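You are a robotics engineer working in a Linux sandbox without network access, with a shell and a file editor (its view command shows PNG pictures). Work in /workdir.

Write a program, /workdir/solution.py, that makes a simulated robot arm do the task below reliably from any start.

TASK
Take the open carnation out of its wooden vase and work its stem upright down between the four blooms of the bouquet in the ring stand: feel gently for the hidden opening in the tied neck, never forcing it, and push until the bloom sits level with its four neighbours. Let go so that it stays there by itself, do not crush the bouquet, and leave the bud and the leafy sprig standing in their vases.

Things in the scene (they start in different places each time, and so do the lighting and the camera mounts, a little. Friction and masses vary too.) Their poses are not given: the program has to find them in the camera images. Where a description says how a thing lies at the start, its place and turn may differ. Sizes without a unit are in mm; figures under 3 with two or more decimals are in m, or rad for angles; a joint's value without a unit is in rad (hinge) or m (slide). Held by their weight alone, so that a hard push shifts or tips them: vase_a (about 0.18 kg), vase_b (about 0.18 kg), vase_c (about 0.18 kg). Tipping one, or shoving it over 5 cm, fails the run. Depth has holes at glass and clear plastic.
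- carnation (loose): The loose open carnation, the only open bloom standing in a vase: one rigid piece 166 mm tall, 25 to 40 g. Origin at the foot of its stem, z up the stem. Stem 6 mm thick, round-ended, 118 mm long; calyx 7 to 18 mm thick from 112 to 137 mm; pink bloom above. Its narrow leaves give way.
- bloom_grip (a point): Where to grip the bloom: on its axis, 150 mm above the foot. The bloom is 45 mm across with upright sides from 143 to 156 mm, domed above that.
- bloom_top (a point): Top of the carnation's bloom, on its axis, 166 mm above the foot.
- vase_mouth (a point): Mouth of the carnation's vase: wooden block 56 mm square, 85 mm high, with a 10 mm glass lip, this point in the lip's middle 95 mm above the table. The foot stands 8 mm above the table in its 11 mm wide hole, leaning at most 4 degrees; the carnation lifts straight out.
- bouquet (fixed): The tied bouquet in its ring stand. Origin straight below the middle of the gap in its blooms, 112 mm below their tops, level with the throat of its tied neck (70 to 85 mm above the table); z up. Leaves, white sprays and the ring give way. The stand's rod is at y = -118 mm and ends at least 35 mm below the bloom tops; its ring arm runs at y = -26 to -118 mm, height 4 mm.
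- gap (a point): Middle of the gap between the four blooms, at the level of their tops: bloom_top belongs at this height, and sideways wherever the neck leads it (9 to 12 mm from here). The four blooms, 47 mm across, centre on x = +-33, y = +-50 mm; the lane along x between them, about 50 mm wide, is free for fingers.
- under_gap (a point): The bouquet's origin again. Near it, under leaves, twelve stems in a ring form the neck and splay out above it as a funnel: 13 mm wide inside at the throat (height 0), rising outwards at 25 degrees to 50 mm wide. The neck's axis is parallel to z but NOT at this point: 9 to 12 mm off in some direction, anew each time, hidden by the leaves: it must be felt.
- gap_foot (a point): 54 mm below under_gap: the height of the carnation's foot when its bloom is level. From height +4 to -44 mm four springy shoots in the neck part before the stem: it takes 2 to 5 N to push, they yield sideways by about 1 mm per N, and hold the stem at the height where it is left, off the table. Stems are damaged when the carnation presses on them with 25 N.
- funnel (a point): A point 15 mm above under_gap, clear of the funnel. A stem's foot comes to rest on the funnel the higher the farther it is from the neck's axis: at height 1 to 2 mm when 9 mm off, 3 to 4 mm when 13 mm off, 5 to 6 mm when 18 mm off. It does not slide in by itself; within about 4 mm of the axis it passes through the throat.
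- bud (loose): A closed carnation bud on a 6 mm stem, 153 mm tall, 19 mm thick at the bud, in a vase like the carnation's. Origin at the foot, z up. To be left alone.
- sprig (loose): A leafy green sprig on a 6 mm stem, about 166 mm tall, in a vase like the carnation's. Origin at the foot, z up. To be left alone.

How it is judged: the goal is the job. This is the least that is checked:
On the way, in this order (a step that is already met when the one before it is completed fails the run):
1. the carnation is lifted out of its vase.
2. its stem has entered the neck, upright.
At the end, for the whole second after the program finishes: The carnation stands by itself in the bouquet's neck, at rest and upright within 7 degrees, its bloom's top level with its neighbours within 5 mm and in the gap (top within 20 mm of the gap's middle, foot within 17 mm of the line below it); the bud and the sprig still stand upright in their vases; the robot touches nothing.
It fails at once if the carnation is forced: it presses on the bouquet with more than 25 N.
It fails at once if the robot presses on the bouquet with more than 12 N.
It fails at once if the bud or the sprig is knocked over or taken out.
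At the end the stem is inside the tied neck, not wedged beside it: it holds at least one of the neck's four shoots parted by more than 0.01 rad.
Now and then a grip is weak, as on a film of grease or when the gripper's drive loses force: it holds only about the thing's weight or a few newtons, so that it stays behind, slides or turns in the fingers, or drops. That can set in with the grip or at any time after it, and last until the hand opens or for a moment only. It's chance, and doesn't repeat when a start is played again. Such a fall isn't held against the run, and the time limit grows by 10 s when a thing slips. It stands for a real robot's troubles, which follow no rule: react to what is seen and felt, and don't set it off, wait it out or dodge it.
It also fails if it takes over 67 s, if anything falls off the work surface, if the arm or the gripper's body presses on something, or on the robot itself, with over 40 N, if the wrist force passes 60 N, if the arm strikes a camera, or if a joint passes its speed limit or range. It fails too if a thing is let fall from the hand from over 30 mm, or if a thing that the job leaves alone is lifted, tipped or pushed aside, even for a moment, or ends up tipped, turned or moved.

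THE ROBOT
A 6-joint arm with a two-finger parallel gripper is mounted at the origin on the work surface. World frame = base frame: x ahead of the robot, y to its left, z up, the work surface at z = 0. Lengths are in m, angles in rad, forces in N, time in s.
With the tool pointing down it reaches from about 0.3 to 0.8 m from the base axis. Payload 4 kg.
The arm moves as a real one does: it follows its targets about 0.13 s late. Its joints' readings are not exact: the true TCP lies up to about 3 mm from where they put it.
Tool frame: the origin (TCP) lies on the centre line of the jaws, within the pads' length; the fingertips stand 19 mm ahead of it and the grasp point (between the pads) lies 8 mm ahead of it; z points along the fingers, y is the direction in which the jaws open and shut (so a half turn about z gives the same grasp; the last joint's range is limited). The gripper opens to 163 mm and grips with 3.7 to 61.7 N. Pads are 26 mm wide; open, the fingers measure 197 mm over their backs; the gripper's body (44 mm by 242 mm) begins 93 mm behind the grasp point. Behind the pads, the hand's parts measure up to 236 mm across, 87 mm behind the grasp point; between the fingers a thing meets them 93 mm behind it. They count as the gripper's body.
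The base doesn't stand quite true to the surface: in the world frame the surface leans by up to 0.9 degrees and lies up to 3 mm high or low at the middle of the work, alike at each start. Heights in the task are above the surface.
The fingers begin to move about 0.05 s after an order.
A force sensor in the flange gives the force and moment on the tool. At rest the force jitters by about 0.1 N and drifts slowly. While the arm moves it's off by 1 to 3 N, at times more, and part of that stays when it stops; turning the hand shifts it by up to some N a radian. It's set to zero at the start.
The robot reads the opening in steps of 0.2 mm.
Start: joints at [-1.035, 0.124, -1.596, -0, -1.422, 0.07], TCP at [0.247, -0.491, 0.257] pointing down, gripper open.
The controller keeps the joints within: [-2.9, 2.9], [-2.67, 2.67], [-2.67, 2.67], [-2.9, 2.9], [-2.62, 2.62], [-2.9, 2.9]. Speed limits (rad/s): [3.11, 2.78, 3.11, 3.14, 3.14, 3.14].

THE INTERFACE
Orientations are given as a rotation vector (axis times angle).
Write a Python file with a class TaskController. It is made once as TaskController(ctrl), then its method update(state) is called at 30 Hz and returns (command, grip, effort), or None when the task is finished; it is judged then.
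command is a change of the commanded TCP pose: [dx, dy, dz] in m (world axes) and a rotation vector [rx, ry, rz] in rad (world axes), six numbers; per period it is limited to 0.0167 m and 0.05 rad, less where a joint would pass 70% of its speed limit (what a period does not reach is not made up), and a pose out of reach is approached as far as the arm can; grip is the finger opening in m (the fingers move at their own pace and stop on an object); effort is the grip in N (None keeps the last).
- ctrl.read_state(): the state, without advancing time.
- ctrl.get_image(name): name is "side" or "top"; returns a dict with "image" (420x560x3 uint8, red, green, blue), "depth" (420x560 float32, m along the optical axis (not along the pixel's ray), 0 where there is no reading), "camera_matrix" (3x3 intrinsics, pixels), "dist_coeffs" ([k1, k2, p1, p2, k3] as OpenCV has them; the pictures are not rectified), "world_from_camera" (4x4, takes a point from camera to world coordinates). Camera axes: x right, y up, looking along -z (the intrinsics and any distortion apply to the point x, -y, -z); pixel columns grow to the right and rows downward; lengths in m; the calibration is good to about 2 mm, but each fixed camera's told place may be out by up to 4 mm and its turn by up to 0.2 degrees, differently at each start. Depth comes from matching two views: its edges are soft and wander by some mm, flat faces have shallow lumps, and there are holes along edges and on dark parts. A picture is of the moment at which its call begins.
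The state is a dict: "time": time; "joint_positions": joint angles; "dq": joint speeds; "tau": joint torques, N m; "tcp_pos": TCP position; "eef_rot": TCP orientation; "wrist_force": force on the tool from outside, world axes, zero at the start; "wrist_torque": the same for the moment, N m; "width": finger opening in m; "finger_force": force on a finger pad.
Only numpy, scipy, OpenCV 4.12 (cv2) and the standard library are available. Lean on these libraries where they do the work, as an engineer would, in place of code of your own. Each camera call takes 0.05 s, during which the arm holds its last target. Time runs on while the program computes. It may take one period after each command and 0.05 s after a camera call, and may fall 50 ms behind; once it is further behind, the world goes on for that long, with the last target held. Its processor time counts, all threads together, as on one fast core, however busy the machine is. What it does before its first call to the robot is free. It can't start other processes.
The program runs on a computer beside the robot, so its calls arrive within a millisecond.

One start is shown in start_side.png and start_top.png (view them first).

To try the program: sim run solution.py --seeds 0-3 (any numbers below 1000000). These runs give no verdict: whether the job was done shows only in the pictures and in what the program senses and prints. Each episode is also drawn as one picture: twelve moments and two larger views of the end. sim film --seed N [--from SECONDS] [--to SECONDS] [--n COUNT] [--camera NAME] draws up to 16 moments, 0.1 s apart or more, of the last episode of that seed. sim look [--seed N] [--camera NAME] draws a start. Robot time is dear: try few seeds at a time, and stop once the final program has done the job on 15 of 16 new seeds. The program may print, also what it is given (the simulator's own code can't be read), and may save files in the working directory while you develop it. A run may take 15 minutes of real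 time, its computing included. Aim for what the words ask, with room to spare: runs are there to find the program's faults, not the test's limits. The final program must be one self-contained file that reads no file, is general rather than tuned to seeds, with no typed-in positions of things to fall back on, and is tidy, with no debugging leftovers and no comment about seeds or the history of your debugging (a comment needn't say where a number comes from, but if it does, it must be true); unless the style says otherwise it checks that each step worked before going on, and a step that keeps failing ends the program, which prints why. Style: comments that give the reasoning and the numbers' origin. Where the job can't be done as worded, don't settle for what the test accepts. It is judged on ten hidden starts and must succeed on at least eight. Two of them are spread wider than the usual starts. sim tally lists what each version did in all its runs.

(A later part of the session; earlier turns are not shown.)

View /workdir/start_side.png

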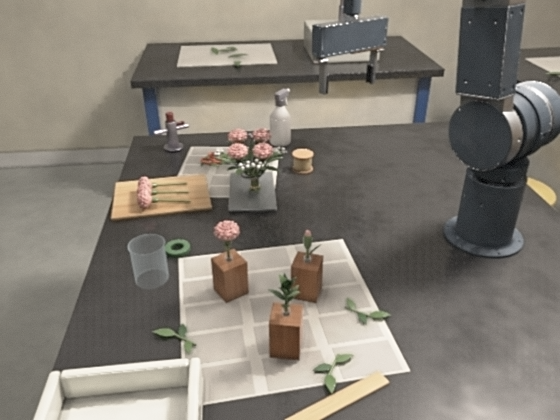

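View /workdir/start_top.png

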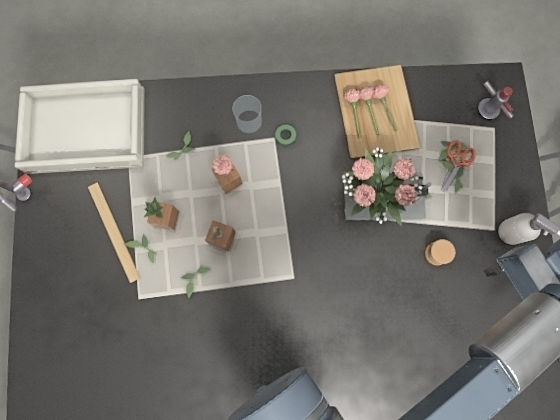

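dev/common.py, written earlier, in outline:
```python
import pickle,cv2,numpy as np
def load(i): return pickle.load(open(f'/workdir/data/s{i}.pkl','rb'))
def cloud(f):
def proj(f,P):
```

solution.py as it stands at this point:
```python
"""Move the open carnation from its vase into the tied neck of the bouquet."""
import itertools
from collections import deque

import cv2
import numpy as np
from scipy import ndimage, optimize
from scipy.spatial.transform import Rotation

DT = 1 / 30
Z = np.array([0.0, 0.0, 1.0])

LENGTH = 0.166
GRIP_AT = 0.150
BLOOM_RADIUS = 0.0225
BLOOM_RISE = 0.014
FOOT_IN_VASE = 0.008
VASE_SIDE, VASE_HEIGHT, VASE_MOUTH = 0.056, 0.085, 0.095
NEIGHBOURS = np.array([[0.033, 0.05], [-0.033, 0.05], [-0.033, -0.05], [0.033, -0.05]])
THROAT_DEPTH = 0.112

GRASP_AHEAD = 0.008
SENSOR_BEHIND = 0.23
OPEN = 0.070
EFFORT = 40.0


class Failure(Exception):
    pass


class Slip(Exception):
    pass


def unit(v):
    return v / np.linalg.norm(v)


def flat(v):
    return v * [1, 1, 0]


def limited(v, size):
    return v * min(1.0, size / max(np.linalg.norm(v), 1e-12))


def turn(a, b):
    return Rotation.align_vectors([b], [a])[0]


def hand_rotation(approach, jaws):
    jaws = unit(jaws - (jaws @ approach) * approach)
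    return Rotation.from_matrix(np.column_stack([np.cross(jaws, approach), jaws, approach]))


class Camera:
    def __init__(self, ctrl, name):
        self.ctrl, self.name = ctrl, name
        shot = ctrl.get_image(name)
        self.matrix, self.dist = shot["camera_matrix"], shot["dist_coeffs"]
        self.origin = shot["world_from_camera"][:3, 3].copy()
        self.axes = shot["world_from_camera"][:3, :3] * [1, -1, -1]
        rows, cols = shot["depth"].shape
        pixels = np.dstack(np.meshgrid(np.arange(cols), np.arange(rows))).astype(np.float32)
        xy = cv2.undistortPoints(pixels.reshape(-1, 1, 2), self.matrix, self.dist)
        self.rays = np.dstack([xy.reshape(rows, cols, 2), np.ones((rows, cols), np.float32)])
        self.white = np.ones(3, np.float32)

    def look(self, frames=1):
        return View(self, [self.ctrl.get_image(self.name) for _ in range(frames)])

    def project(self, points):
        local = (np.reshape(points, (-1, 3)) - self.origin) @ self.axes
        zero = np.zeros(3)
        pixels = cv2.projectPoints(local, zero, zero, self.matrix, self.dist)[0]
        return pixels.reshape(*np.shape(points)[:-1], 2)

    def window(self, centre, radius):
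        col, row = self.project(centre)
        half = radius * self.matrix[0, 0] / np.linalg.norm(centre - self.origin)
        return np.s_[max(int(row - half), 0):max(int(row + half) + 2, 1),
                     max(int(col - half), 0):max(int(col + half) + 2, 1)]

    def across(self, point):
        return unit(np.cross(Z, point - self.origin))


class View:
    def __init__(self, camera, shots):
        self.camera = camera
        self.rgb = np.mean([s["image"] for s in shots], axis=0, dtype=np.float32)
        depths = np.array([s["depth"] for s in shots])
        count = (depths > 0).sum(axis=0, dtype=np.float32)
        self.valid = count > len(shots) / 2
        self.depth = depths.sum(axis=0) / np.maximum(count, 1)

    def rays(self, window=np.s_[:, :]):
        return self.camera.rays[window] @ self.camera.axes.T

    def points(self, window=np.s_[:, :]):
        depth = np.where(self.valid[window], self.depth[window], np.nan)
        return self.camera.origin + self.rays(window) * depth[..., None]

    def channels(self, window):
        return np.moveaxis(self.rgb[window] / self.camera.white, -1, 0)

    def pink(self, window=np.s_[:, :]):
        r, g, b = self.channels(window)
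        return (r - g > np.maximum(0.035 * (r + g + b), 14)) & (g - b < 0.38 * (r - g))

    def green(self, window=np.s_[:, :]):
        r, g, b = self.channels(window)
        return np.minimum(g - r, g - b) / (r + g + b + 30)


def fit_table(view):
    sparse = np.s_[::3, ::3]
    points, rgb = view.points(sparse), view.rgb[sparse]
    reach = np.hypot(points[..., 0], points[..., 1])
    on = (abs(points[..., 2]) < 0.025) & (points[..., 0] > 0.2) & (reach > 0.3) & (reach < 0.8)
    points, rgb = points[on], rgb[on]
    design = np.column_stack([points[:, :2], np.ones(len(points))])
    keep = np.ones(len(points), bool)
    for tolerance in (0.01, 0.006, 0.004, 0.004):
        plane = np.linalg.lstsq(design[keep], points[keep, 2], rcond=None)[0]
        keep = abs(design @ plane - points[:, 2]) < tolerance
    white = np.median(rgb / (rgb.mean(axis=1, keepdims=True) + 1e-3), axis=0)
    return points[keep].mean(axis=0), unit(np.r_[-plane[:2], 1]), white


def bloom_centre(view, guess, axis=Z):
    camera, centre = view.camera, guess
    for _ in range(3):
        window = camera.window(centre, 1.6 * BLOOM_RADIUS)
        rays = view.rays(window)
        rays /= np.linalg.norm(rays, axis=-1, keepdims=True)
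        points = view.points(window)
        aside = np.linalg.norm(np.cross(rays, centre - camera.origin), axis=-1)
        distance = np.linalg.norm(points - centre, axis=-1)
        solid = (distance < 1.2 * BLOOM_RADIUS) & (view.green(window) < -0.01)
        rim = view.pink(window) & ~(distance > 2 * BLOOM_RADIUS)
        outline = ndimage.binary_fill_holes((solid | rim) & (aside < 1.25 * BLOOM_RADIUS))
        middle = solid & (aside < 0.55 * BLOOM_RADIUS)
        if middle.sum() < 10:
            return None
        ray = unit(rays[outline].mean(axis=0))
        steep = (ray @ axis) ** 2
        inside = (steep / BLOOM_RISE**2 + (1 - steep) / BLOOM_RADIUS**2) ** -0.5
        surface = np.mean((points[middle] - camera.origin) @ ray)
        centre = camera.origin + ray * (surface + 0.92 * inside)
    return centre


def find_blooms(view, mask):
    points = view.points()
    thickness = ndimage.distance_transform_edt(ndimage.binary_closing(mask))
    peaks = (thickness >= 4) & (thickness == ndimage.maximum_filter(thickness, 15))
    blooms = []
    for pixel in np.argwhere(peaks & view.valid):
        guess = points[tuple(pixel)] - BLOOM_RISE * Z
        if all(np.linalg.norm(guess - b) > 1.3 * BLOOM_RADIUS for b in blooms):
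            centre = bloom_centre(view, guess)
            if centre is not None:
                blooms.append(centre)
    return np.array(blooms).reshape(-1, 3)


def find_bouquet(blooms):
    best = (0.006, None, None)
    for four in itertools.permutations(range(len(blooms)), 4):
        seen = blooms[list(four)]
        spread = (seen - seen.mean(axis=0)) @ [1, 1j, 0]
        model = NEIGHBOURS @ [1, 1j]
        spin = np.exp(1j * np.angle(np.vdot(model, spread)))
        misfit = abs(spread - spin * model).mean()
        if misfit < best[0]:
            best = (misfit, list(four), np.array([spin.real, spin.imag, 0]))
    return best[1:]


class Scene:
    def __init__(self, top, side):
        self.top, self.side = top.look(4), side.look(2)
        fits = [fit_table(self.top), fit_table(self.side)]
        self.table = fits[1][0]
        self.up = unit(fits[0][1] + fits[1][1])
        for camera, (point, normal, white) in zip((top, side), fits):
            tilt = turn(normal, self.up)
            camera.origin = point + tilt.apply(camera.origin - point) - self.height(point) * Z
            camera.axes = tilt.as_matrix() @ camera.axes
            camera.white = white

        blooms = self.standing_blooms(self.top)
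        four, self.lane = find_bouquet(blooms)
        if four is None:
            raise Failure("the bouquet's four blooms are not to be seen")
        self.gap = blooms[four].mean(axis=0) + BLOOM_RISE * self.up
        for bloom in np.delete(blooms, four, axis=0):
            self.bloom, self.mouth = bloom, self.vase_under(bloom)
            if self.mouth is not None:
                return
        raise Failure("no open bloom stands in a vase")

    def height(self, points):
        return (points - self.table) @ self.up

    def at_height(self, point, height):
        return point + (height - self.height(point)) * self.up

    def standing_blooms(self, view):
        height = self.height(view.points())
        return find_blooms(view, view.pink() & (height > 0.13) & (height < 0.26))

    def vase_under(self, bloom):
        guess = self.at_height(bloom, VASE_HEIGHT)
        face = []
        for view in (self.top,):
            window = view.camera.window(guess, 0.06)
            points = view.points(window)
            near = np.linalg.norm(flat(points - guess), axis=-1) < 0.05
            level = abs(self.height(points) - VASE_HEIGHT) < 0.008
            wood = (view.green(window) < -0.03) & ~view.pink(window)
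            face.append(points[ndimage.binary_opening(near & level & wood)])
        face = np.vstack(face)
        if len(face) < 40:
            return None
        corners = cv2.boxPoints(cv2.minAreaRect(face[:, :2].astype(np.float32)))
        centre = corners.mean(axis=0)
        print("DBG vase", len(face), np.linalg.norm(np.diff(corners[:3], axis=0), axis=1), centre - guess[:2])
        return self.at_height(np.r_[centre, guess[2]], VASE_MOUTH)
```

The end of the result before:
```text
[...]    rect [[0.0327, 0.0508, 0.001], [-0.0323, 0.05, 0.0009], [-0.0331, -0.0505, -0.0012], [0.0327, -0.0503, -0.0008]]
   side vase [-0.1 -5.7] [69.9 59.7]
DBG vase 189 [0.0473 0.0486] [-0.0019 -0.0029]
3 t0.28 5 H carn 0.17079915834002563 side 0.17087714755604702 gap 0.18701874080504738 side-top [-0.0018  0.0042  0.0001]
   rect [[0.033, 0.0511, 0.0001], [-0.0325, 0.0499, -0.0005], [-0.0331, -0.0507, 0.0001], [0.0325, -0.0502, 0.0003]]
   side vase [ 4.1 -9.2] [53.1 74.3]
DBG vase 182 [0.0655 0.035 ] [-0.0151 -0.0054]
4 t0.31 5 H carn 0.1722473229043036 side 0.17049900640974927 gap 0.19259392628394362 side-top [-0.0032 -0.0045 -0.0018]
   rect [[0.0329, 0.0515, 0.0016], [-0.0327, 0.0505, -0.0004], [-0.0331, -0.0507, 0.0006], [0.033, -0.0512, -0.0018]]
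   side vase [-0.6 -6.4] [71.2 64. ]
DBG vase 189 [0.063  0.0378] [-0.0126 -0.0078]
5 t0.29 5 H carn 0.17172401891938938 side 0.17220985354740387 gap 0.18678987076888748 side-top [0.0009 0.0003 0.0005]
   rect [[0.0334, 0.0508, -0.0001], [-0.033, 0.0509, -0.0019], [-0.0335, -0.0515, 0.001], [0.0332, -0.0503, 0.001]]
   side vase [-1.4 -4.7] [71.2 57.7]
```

```bash
cd /workdir; cat > dev/off2.py <<'E'
import sys; sys.path[:0]=['dev','.']
from common import *
import solution as S, time
from scipy import optimize
np.set_printoptions(precision=1,suppress=True,linewidth=160)
class C:
    def __init__(s,d): s.d=d; s.k=0
    def get_image(s,n): s.k+=1; return s.d[n][s.k%3]
def fit(P):
    q=P@[1,1j,0]
    def res(x):
        l=(q-x[0]-1j*x[1])*np.exp(-1j*x[2]); return np.maximum(np.maximum(abs(l.real),abs(l.imag))-28,P[:,2])
    r=min((optimize.least_squares(res,[0,0,a],loss='cauchy',f_scale=1.5,x_scale=[1,1,.03],max_nfev=20) for a in(0,.5,1.)),key=lambda r:r.cost)
    return r.x*[1,1,57.3]
tiles=[]
for i in range(6):
    c=C(load(i)); top,side=S.Camera(c,'top'),S.Camera(c,'side'); sc=S.Scene(top,side)
    L=[]; im=np.full((400,400,3),255,np.uint8)
    for v,col in ((sc.top,(0,0,255)),(sc.side,(255,0,0))):
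        b=S.bloom_centre(v,sc.bloom); guess=sc.at_height(b,.085); w=v.camera.window(guess-[0,0,.04],.07); P=v.points(w); h=sc.height(P)
        m=(np.linalg.norm(S.flat(P-guess),axis=-1)<.05)&(h>.02)&(h<.092)&(v.green(w)<-.05)&~v.pink(w)
        P=(P[m]-guess)*1e3; L.append(P)
        for p in P: cv2.circle(im,(int(200+p[0]*4),int(200-p[1]*4)),1,col if p[2]<-8 else (0,200,0) if v is sc.top else (200,200,0),-1)
    t=time.process_time(); x=fit(np.vstack(L)); print(i,len(L[0]),len(L[1]),fit(L[0]),fit(L[1]),x,time.process_time()-t)
    cv2.polylines(im,[cv2.boxPoints(((200+x[0]*4,200-x[1]*4),(224,224),-x[2])).astype(np.int32)],True,(0,0,0)); cv2.circle(im,(200,200),90,(0,0,0))
    tiles.append(im)
cv2.imwrite('pics/z.png',np.vstack([np.hstack(tiles[:3]),np.hstack(tiles[3:])]))
E
python3 dev/off2.py | grep -v DBG
```

View /workdir/pics/z.png

```text
0 331 674 [-2.4  0.9 24.9] [-2.3 -0.4 22.1] [-2.2 -0.4 22.7] 0.13897245899999988
1 271 750 [ 2.3  0.1 63.5] [ -1.1  -1.8 -25.4] [  0.   -0.4 -23.6] 0.16581013600000016
2 361 965 [-0.9  3.6 -8.6] [-0.2 -1.  77.9] [-0.8 -0.8 78.6] 0.1542299589999998
3 285 1274 [2.8 2.9 0.3] [ 4.9 -2.  91.5] [ 3.4 -2.1  1.3] 0.333681774
4 274 1086 [ -0.4   3.  -24. ] [ 0.7 -0.7 66.4] [ 0.5 -0.5 66.2] 0.13797552199999963
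5 279 1315 [  2.2   3.2 -20.7] [ -1.1   0.4 -21.5] [ -0.9   0.5 -21.4] 0.2516061400000007
```

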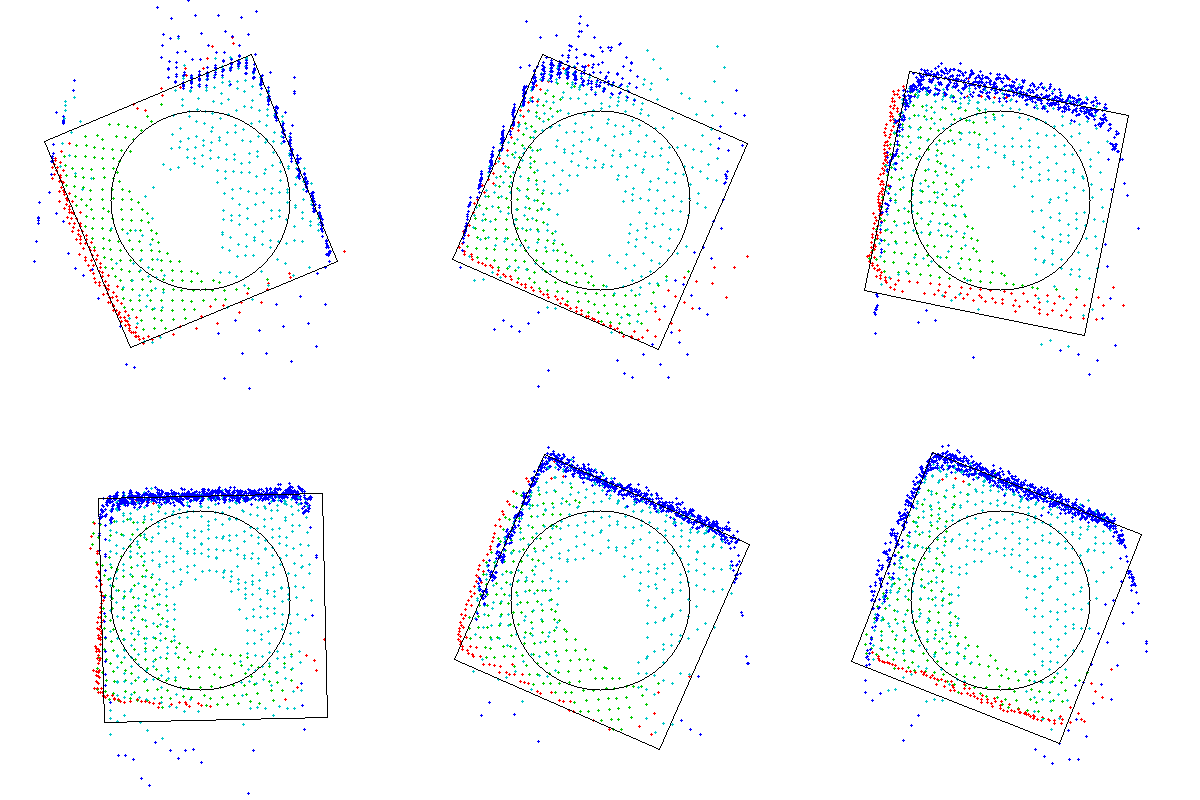

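```bash
cd /workdir; python3 - <<'E'
s=open('solution.py').read()
s=s[:s.index('        for bloom in np.delete(blooms, four, axis=0):')]
s+='''        for self.bloom in np.delete(blooms, four, axis=0):
            if self.in_vase(self.bloom):
                return
        raise Failure("no open bloom stands in a vase")

    def height(self, points):
        return (points - self.table) @ self.up

    def at_height(self, point, height):
        return point + (height - self.height(point)) * self.up

    def standing_blooms(self, view):
        height = self.height(view.points())
        return find_blooms(view, view.pink() & (height > 0.13) & (height < 0.26))

    def in_vase(self, bloom):
        if abs(self.height(bloom) + BLOOM_RISE - FOOT_IN_VASE - LENGTH) > 0.01:
            return False
        block = self.at_height(bloom, VASE_HEIGHT)
        window = self.top.camera.window(block, VASE_SIDE)
        near = np.linalg.norm(self.top.points(window) - block, axis=-1) < 0.75 * VASE_SIDE
        return np.count_nonzero(near & (self.top.green(window) < -0.04)) > 60

    def shift(self, offset):
        self.top.camera.origin += offset
        self.gap += offset
        self.bloom += offset


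def hand_offset(view, tcp, rotation):
    window = view.camera.window(tcp + rotation.apply([0, 0, -0.125]), 0.17)
    x, y, z = rotation.inv().apply(view.points(window)[view.valid[window]] - tcp).T
    face = np.copysign(BODY_THICK / 2, rotation.apply([1, 0, 0]) @ (view.camera.origin - tcp))
    body = (z > -0.145) & (z < -0.105) & (abs(y) < 0.14) & (abs(x - face) < 0.02)
    if body.sum() < 300:
        raise Failure("the side camera does not see the hand")
    seen = np.median(x[body])
    ends = np.percentile(y[body & (abs(x - seen) < 0.005)], [1, 99])
    return flat(rotation.apply([seen - face, ends.mean(), 0]))


def stem_scores(view, greenness, blooms, axes):
    along = np.r_[np.linspace(0.045, 0.147, 18), np.linspace(0.157, 0.175, 6)]
    line = blooms[:, None] - along[:, None] * axes[:, None]
    aside = np.cross(axes, blooms - view.camera.origin)
    aside *= 0.011 / np.linalg.norm(aside, axis=1, keepdims=True)
    pixels = view.camera.project(np.array([line - aside[:, None], line, line + aside[:, None]]))
    left, middle, right = ndimage.map_coordinates(greenness, [pixels[..., 1], pixels[..., 0]], order=1)
    ridge = middle - (left + right) / 2
    return ridge[:, :18].mean(axis=1) - 0.3 * ridge[:, 18:].mean(axis=1)


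class TaskController:
    def __init__(self, ctrl):
        self.ctrl = ctrl
        self.state = ctrl.read_state()
        self.target = self.home = self.state["tcp_pos"].copy()
        self.rotation = self.home_rotation = Rotation.from_rotvec(self.state["eef_rot"])
        self.opening, self.effort = OPEN, EFFORT
        self.holding = False
        self.wrenches = deque(maxlen=9)
        self.steps = self.job()

    def update(self, state):
        self.state = state
        self.wrenches.append(np.r_[state["wrist_force"], state["wrist_torque"]])
        try:
            target, rotation = next(self.steps)
        except StopIteration:
            return None
        except Failure as reason:
            print(f"Giving up: {reason}.")
            return None
        command = np.r_[target - self.target, (rotation * self.rotation.inv()).as_rotvec()]
        self.target, self.rotation = target, rotation
        return command, self.opening, self.effort

    def say(self, text):
        print(f"{self.state['time']:5.1f} s  {text}")

    @property
    def tcp(self):
        return self.state["tcp_pos"]

    @property
    def hand(self):
        return Rotation.from_rotvec(self.state["eef_rot"])

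    @property
    def foot(self):
        return self.tcp + self.hand.apply(self.foot_in_hand)

    def step(self, target, rotation):
        yield target, rotation
        if self.holding and self.state["width"] < 0.036:
            raise Slip("lost")

    def wait(self, seconds):
        for _ in range(round(seconds / DT)):
            yield from self.step(self.target, self.rotation)

    def move(self, target, rotation=None, speed=0.45, settle=0.0):
        start, start_rotation = self.target, self.rotation
        spin = np.zeros(3) if rotation is None else (rotation * start_rotation.inv()).as_rotvec()
        distance = np.linalg.norm(target - start)
        seconds = max(1.5 * distance / speed, 1.5 * np.linalg.norm(spin) / 1.4, 2.0 * distance**0.5)
        for u in np.linspace(0, 1, int(seconds / DT) + 2)[1:]:
            u = u * u * (3 - 2 * u)
            yield from self.step(start + u * (target - start), Rotation.from_rotvec(u * spin) * start_rotation)
        yield from self.wait(settle)

    def facing(self, approach, jaws, place):
        def cost(rotation):
            x = rotation.apply([1, 0, 0])
            wrist = np.angle(complex(*place[:2]) / complex(*x[:2]))
            return (rotation * self.rotation.inv()).magnitude() + 10 * (abs(wrist) > 2.5)
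        return min((hand_rotation(approach, sign * jaws) for sign in (1, -1)), key=cost)

    def job(self):
        self.top, self.side = Camera(self.ctrl, "top"), Camera(self.ctrl, "side")
        self.scene = scene = Scene(self.top, self.side)
        self.say(f"carnation at {scene.bloom.round(3)}, gap at {scene.gap.round(3)} {scene.lane.round(2)}")
        try:
            yield from self.line_up()
            yield from self.take()
            yield from self.inspect()
            yield from self.insert()
        except Slip as slip:
            self.say(f"slip: {slip}")
            self.holding = False
            yield from self.wait(1)
            return
        yield from self.let_go()
        yield from self.check()

    def line_up(self):
        scene = self.scene
        above = scene.bloom + 0.05 * scene.up
        rotation = self.facing(-scene.up, self.side.across(above), above)
        yield from self.move(scene.at_height(above, CLEAR_HEIGHT), rotation)
        yield from self.move(above, settle=0.3)
        view = self.side.look(2)
        self.side.origin -= hand_offset(view, self.tcp, self.hand)
        seen = bloom_centre(view, scene.bloom)
        if seen is None:
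            raise Failure("the side camera does not see the carnation")
        error, across = flat(seen - scene.bloom), self.side.across(seen)
        scene.shift(0.6 * error + 0.4 * (error @ across) * across)
        print("DBG", hand_offset(view, self.tcp, self.hand), "tie", error)

    def close(self):
        self.opening, self.effort = 0.02, 8.0
        for _ in range(30):
            yield from self.wait(DT)
            if self.state["finger_force"] > 2:
                break
        yield from self.wait(0.15)
        self.effort = EFFORT
        self.holding = True
        yield from self.wait(0.15)

    def take(self):
        scene = self.scene
        grip = scene.bloom + (BLOOM_RISE + GRIP_AT - LENGTH + SEEN_LOW) * scene.up
        yield from self.move(grip + GRASP_AHEAD * scene.up, speed=0.15, settle=0.25)
        yield from self.close()
        self.foot_in_hand, self.axis_in_hand = (GRASP_AHEAD + GRIP_AT) * Z, -Z
        self.say(f"gripped {self.state['width']:.4f}")
        yield from self.move(self.target + 0.10 * scene.up, speed=0.2)
        yield from self.move(scene.at_height(self.target, self.carry_height), speed=0.3)

    @property
    def carry_height(self):
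        return self.scene.height(self.scene.gap) + 0.025 + GRIP_AT + GRASP_AHEAD

    def viewing_place(self):
        scene = self.scene
        greenness = scene.side.green()
        height = scene.height(scene.top.points()[::3, ::3])
        tall = scene.top.points()[::3, ::3][(height > 0.04) & (height < 0.22)]

        def cost(place):
            behind = greenness[self.side.window(place - 0.11 * Z, 0.075)]
            room = np.linalg.norm(flat(tall - place), axis=1).min()
            detour = np.linalg.norm(flat(place - self.target)) + np.linalg.norm(flat(place - scene.gap))
            return detour + 3 * np.mean(behind > 0.02) + 3 * np.mean(behind < -0.04) + 5 * max(0.12 - room, 0)
        places = [scene.at_height(np.array([r * np.cos(a), r * np.sin(a), 0.4]), self.carry_height)
                  for r in np.arange(0.38, 0.66, 0.03) for a in np.arange(-0.6, 0.61, 0.1)]
        return min(places, key=cost)

    def inspect(self):
        scene = self.scene
        place = self.viewing_place()
        sight = unit(flat(place - self.side.origin))
        yield from self.move(place, self.facing(-scene.up, sight, place), settle=0.3)
        view = self.side.look(2)
        greenness = cv2.GaussianBlur(view.green(), (0, 0), 0.7)

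        def poses(p):
            p = np.atleast_2d(p)
            zero = np.zeros(len(p))
            return (np.column_stack([p[:, 0], zero, p[:, 1]]),
                    np.column_stack([np.sin(p[:, 2]), zero, -np.cos(p[:, 2])]))

        def scores(p):
            blooms, axes = poses(p)
            return stem_scores(view, greenness, self.tcp + self.hand.apply(blooms), self.hand.apply(axes))
        nominal = GRASP_AHEAD + GRIP_AT - LENGTH + BLOOM_RISE
        best = np.array([0, nominal, 0])
        for span in ([0.012, 0.012, 0.24], [0.004, 0.004, 0.04], [0.001, 0.002, 0.008]):
            grid = best + np.array(list(itertools.product(np.linspace(-1, 1, 5), np.linspace(-1, 1, 5), np.linspace(-1, 1, 13)))) * span
            score = scores(grid)
            best = grid[score.argmax()]
        self.say(f"place {place.round(3)} in hand: x {best[0]*1e3:.1f} slid {(best[1]-nominal)*1e3:.1f} lean {np.degrees(best[2]):.1f} score {score.max():.3f}")
        if score.max() < 0.012:
            raise Slip("no stem seen")
        if abs(best[1] - nominal) < 0.006:
            best[1] = nominal
        bloom, axis = (v[0] for v in poses(best))
        self.foot_in_hand, self.axis_in_hand = bloom - (LENGTH - BLOOM_RISE) * axis, axis

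    def bloom_in_hand(self):
        view = self.side.look()
        expected = self.foot + (LENGTH - BLOOM_RISE) * self.hand.apply(self.axis_in_hand)
        window = self.side.window(expected, 0.055)
        offsets = view.points(window)[view.pink(window) & view.valid[window]] - expected
        rise = offsets[np.linalg.norm(flat(offsets), axis=1) < BLOOM_RADIUS] @ self.scene.up
        return np.percentile(rise, 90) if len(rise) > 20 else np.nan

    def tare(self):
        self.zero = np.mean(self.wrenches, axis=0)

    def force_on_foot(self):
        wrench = np.mean(list(self.wrenches)[-2:], axis=0) - self.zero
        lever = self.hand.apply(self.foot_in_hand + SENSOR_BEHIND * Z)
        push = wrench[2]
        return np.array([wrench[4] + lever[0] * push, lever[1] * push - wrench[3], 0]) / lever[2], push

    def insert(self):
        scene = self.scene
        up = scene.up
        rotation = self.facing(-up, scene.lane, scene.gap)
        rotation = turn(rotation.apply(self.axis_in_hand), up) * rotation
        reach = rotation.apply(self.foot_in_hand)
        throat = scene.gap - (THROAT_DEPTH - SEEN_LOW) * up
        yield from self.move(scene.gap + 0.025 * up - reach, rotation, settle=0.2)
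        seat = self.bloom_in_hand()
        yield from self.move(throat + 0.016 * up - reach, speed=0.15, settle=0.45)
        self.tare()
        self.say(f"seat {seat*1e3:.1f} {self.bloom_in_hand()*1e3:.1f}")
        began, looked = self.state["time"], 0.016
        while True:
            height = (self.foot - throat) @ up
            left = (self.target + reach - throat) @ up + LENGTH - THROAT_DEPTH
            if left < 0.0002:
                break
            pull, push = self.force_on_foot()
            inside = height < -0.010
            speed, limit = (0.018, 12.0) if inside else (0.008, 6.0)
            sideways = limited(0.003 * (pull - limited(pull, 0.12)), 0.008)
            down = min(speed * np.clip(1 - push / limit, -1, 1), left / DT)
            yield from self.step(self.target + (sideways - down * up) * DT, self.rotation)
            if looked - height > 0.006:
                looked = height
                self.say(f"foot {((self.foot - throat)*1e3).round(1)} pull {pull[:2].round(2)} push {push:.1f} rise {(self.bloom_in_hand() - seat)*1e3:.1f}")
            if self.state["time"] - began > 16:
                raise Failure("stuck")
        yield from self.wait(0.3)
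        self.say(f"foot {((self.foot - throat)*1e3).round(1)} {self.force_on_foot()}")

    def let_go(self):
        self.holding = False
        self.opening = 0.060
        yield from self.wait(0.35)
        yield from self.move(self.target + 0.07 * self.scene.up, speed=0.15)

    def check(self):
        scene = self.scene
        yield from self.move(self.home, self.home_rotation, settle=0.2)
        view = self.top.look(5)
        blooms = scene.standing_blooms(view)
        four, _ = find_bouquet(blooms)
        rest = np.delete(blooms, four, axis=0) - blooms[four].mean(axis=0)
        self.say(f"final {(rest*1e3).round(1)} level {rest @ scene.up * 1e3}")
'''
s=s.replace('OPEN = 0.070','BODY_THICK = 0.044\nCLEAR_HEIGHT = 0.26\nSEEN_LOW = 0.002\nOPEN = 0.070')
open('solution.py','w').write(s)
E
cat > dev/mk.py <<'E'
# builds dev/run.py = solution.py + logging wrapper (+ optional fault injection)
import sys
s=open('/workdir/solution.py').read()
s+='''

import pickle as _pk, time as _tm, os as _os
_Base=TaskController
class _Rec:
    def __init__(s,c): s.c=c; s.shots=[]; s.owner=None
    def read_state(s): return s.c.read_state()
    def get_image(s,n):
        f=s.c.get_image(n); s.shots.append((n,f,s.owner.state if s.owner else None)); return f
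class TaskController(_Base):
    def __init__(s,c):
        s.rec=_Rec(c); s.log=[]; super().__init__(s.rec); s.rec.owner=s; s.inj={}
    def update(s,st):
        r=super().update(st)
        if r is not None: r=_inject(s,st,r)
        s.log.append(dict(st,cmd=s.target.copy(),grip=None if r is None else r[1]))
        if r is None or (st['time']>66 and not s.inj.get('saved')):
            s.inj['saved']=1
            fn='/workdir/data/r%d.pkl'%(int(_tm.time()*1000)%10**9); _pk.dump((s.log,s.rec.shots),open(fn,'wb')); print('LOG',fn)
        return r
def _inject(s,st,r): return r
'''
if len(sys.argv)>1: s+=open(sys.argv[1]).read()
open('/workdir/dev/run.py','w').write(s)
E
cat > dev/pl.py <<'E'
import sys; sys.path[:0]=['/workdir/dev']
from common import *
log,shots=pickle.load(open(sys.argv[1],'rb')); a,b=float(sys.argv[2]),float(sys.argv[3])
log=[l for l in log if a<=l['time']<=b]
g=lambda k:np.array([l[k] for l in log]); t=g('time'); T=g('wrist_torque'); T=T-T[:6].mean(0); F=g('wrist_force'); F=F-F[:6].mean(0); P=g('tcp_pos')*1e3; C=g('cmd')*1e3
plot([('z',t,np.c_[P[:,2],C[:,2]]),('xy',t,np.c_[P[:,:2]-P[0,:2],C[:,:2]-P[0,:2]]),('F',t,F),('lat',t,np.c_[-T[:,1],T[:,0]]/.39),('w',t,g('width')*1e3),('ff',t,g('finger_force'))],'/workdir/pics/plot.png',W=1400,Hh=190)
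E
python3 dev/mk.py; sim run dev/run.py --seeds 1-3
```

```text
seed 1: ran (23.37 s, 0.06 s of it while the program computed)
  peaks (forces smoothed over 0.04 s; joint_speed as a share of its limit): {'wrist_N': 8.56, 'joint_speed': 0.46}
  printed:
      0.0 s  carnation at [0.525 0.174 0.159], gap at [ 0.545 -0.13   0.192] [-0.9  -0.43  0.  ]
    DBG [-2.56280700e-05  2.13460013e-06  0.00000000e+00] tie [ 0.00443121 -0.00302664 -0.        ]
      4.9 s  gripped 0.0439
      8.2 s  place [0.373 0.076 0.376] in hand: x 2.5 slid 2.0 lean 0.5 score 0.024
     11.2 s  seat 8.1 12.1
     12.3 s  foot [-0.  -0.4  9.6] pull [-0.02 -0.01] push 0.1 rise 3.9
     13.2 s  foot [ 0.  -0.2  3.5] pull [ 0.01 -0.01] push 0.3 rise 1.9
     14.2 s  foot [ 1.   0.6 -2.8] pull [ 2.18 -0.36] push 1.9 rise 3.9
     15.6 s  foot [ 6.5 -0.2 -9.2] pull [ 0.37 -0.45] push 0.6 rise 1.5
     16.1 s  foot [  6.2  -0.2 -15.9] pull [ 0.37 -0.65] push 0.7 rise 2.1
     16.6 s  foot [  6.5  -1.4 -22.5] pull [ 0.4  -0.42] push 0.8 rise 2.5
     17.0 s  foot [  6.8  -1.8 -28.6] pull [ 0.21 -0.44] push 1.0 rise 2.3
     17.4 s  foot [  7.1  -2.2 -34.6] pull [ 0.18 -0.43] push 0.3 rise 3.2
     17.8 s  foot [  7.3  -2.4 -40.8] pull [ 0.24 -0.36] push 1.1 rise 4.3
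     18.2 s  foot [  7.6  -2.6 -46.8] pull [ 0.24 -0.32] push 1.3 rise 3.9
     18.9 s  foot [  7.8  -2.8 -53.9] (array([ 0.51216015, -0.17724881, -0.        ]), np.float64(0.570634079193778))
     21.8 s  final [[5.  2.  1.2]] level [1.17808253]
    LOG /workdir/data/r216778124.pkl
seed 2: ran (23.92 s)
  peaks (forces smoothed over 0.04 s; joint_speed as a share of its limit): {'wrist_N': 7.35, 'joint_speed': 0.56}
  printed:
      0.0 s  carnation at [0.688 0.09  0.162], gap at [ 0.46  -0.298  0.182] [ 0.91 -0.4   0.  ]
    DBG [4.57647623e-08 1.02383411e-07 0.00000000e+00] tie [-0.00373933  0.00279664 -0.        ]
      4.9 s  gripped 0.0439
      8.2 s  place [ 0.621 -0.192  0.366] in hand: x -0.5 slid 5.0 lean -0.0 score 0.017
     11.5 s  seat 6.6 6.9
     12.5 s  foot [-0.  -0.1  9.6] pull [-0.02  0.01] push -0.2 rise 1.7
     13.3 s  foot [0.  0.1 3.4] pull [-0.09  0.4 ] push 0.3 rise 0.5
     14.1 s  foot [-2.1  1.8 -2.9] pull [-1.08 -0.16] push -0.0 rise 1.0
     15.3 s  foot [-4.2  1.3 -8.8] pull [-0.4  -0.19] push 0.7 rise 2.3
     16.0 s  foot [ -5.    1.3 -15.6] pull [-0.42 -0.08] push 0.6 rise 1.9
     16.4 s  foot [ -5.2   1.2 -21.8] pull [-0.42 -0.11] push 0.6 rise -0.2
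     16.8 s  foot [ -5.6   1.2 -28.2] pull [-0.45 -0.08] push 0.5 rise 1.5
     17.2 s  foot [ -5.8   1.1 -34.5] pull [-0.37 -0.12] push 0.1 rise 2.0
     17.6 s  foot [ -6.   1. -41.] pull [-0.21 -0.17] push 0.6 rise 3.8
     18.1 s  foot [ -6.1   1.  -47.4] pull [-0.11 -0.19] push 0.8 rise 3.2
     18.7 s  foot [ -6.4   1.  -53.9] (array([-0.11618423, -0.22395286, -0.        ]), np.float64(-0.30122509113242235))
     22.4 s  final [[-7.5  3.9 -1.4]] level [-1.38805219]
    LOG /workdir/data/r216780233.pkl
seed 3: ran (29.23 s)
  peaks (forces smoothed over 0.04 s; joint_speed as a share of its limit): {'wrist_N': 12.35, 'joint_speed': 0.58}
  printed:
      0.0 s  carnation at [0.633 0.274 0.162], gap at [ 0.509 -0.209  0.19 ] [-1.   -0.08  0.  ]
    DBG [7.41498063e-10 1.38749278e-09 0.00000000e+00] tie [-0.00322943  0.00377264 -0.        ]
      5.3 s  gripped 0.0441
      8.5 s  place [ 0.378 -0.038  0.373] in hand: x -2.0 slid 2.0 lean 0.5 score 0.021
     11.9 s  seat 13.6 12.3
     12.9 s  foot [-0.  -0.2  9.7] pull [-0.03  0.03] push 0.1 rise -2.5
     13.8 s  foot [-0.  -0.3  3.4] pull [-0.02 -0.  ] push 0.3 rise -2.7
    Giving up: stuck.
    LOG /workdir/data/r216787187.pkl
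seed 1 drawn, picture: /workdir/pics/film_10_1.png
seed 2 drawn, picture: /workdir/pics/film_10_2.png
seed 3 drawn, picture: /workdir/pics/film_10_3.png
3 run
```

```bash
cd /workdir; python3 dev/pl.py data/r216787187.pkl 11.5 22; cp pics/plot.png pics/plot3.png; python3 dev/pl.py data/r216778124.pkl 11 21
```

View /workdir/pics/plot3.png

View /workdir/pics/plot.png

View /workdir/pics/film_10_1.png

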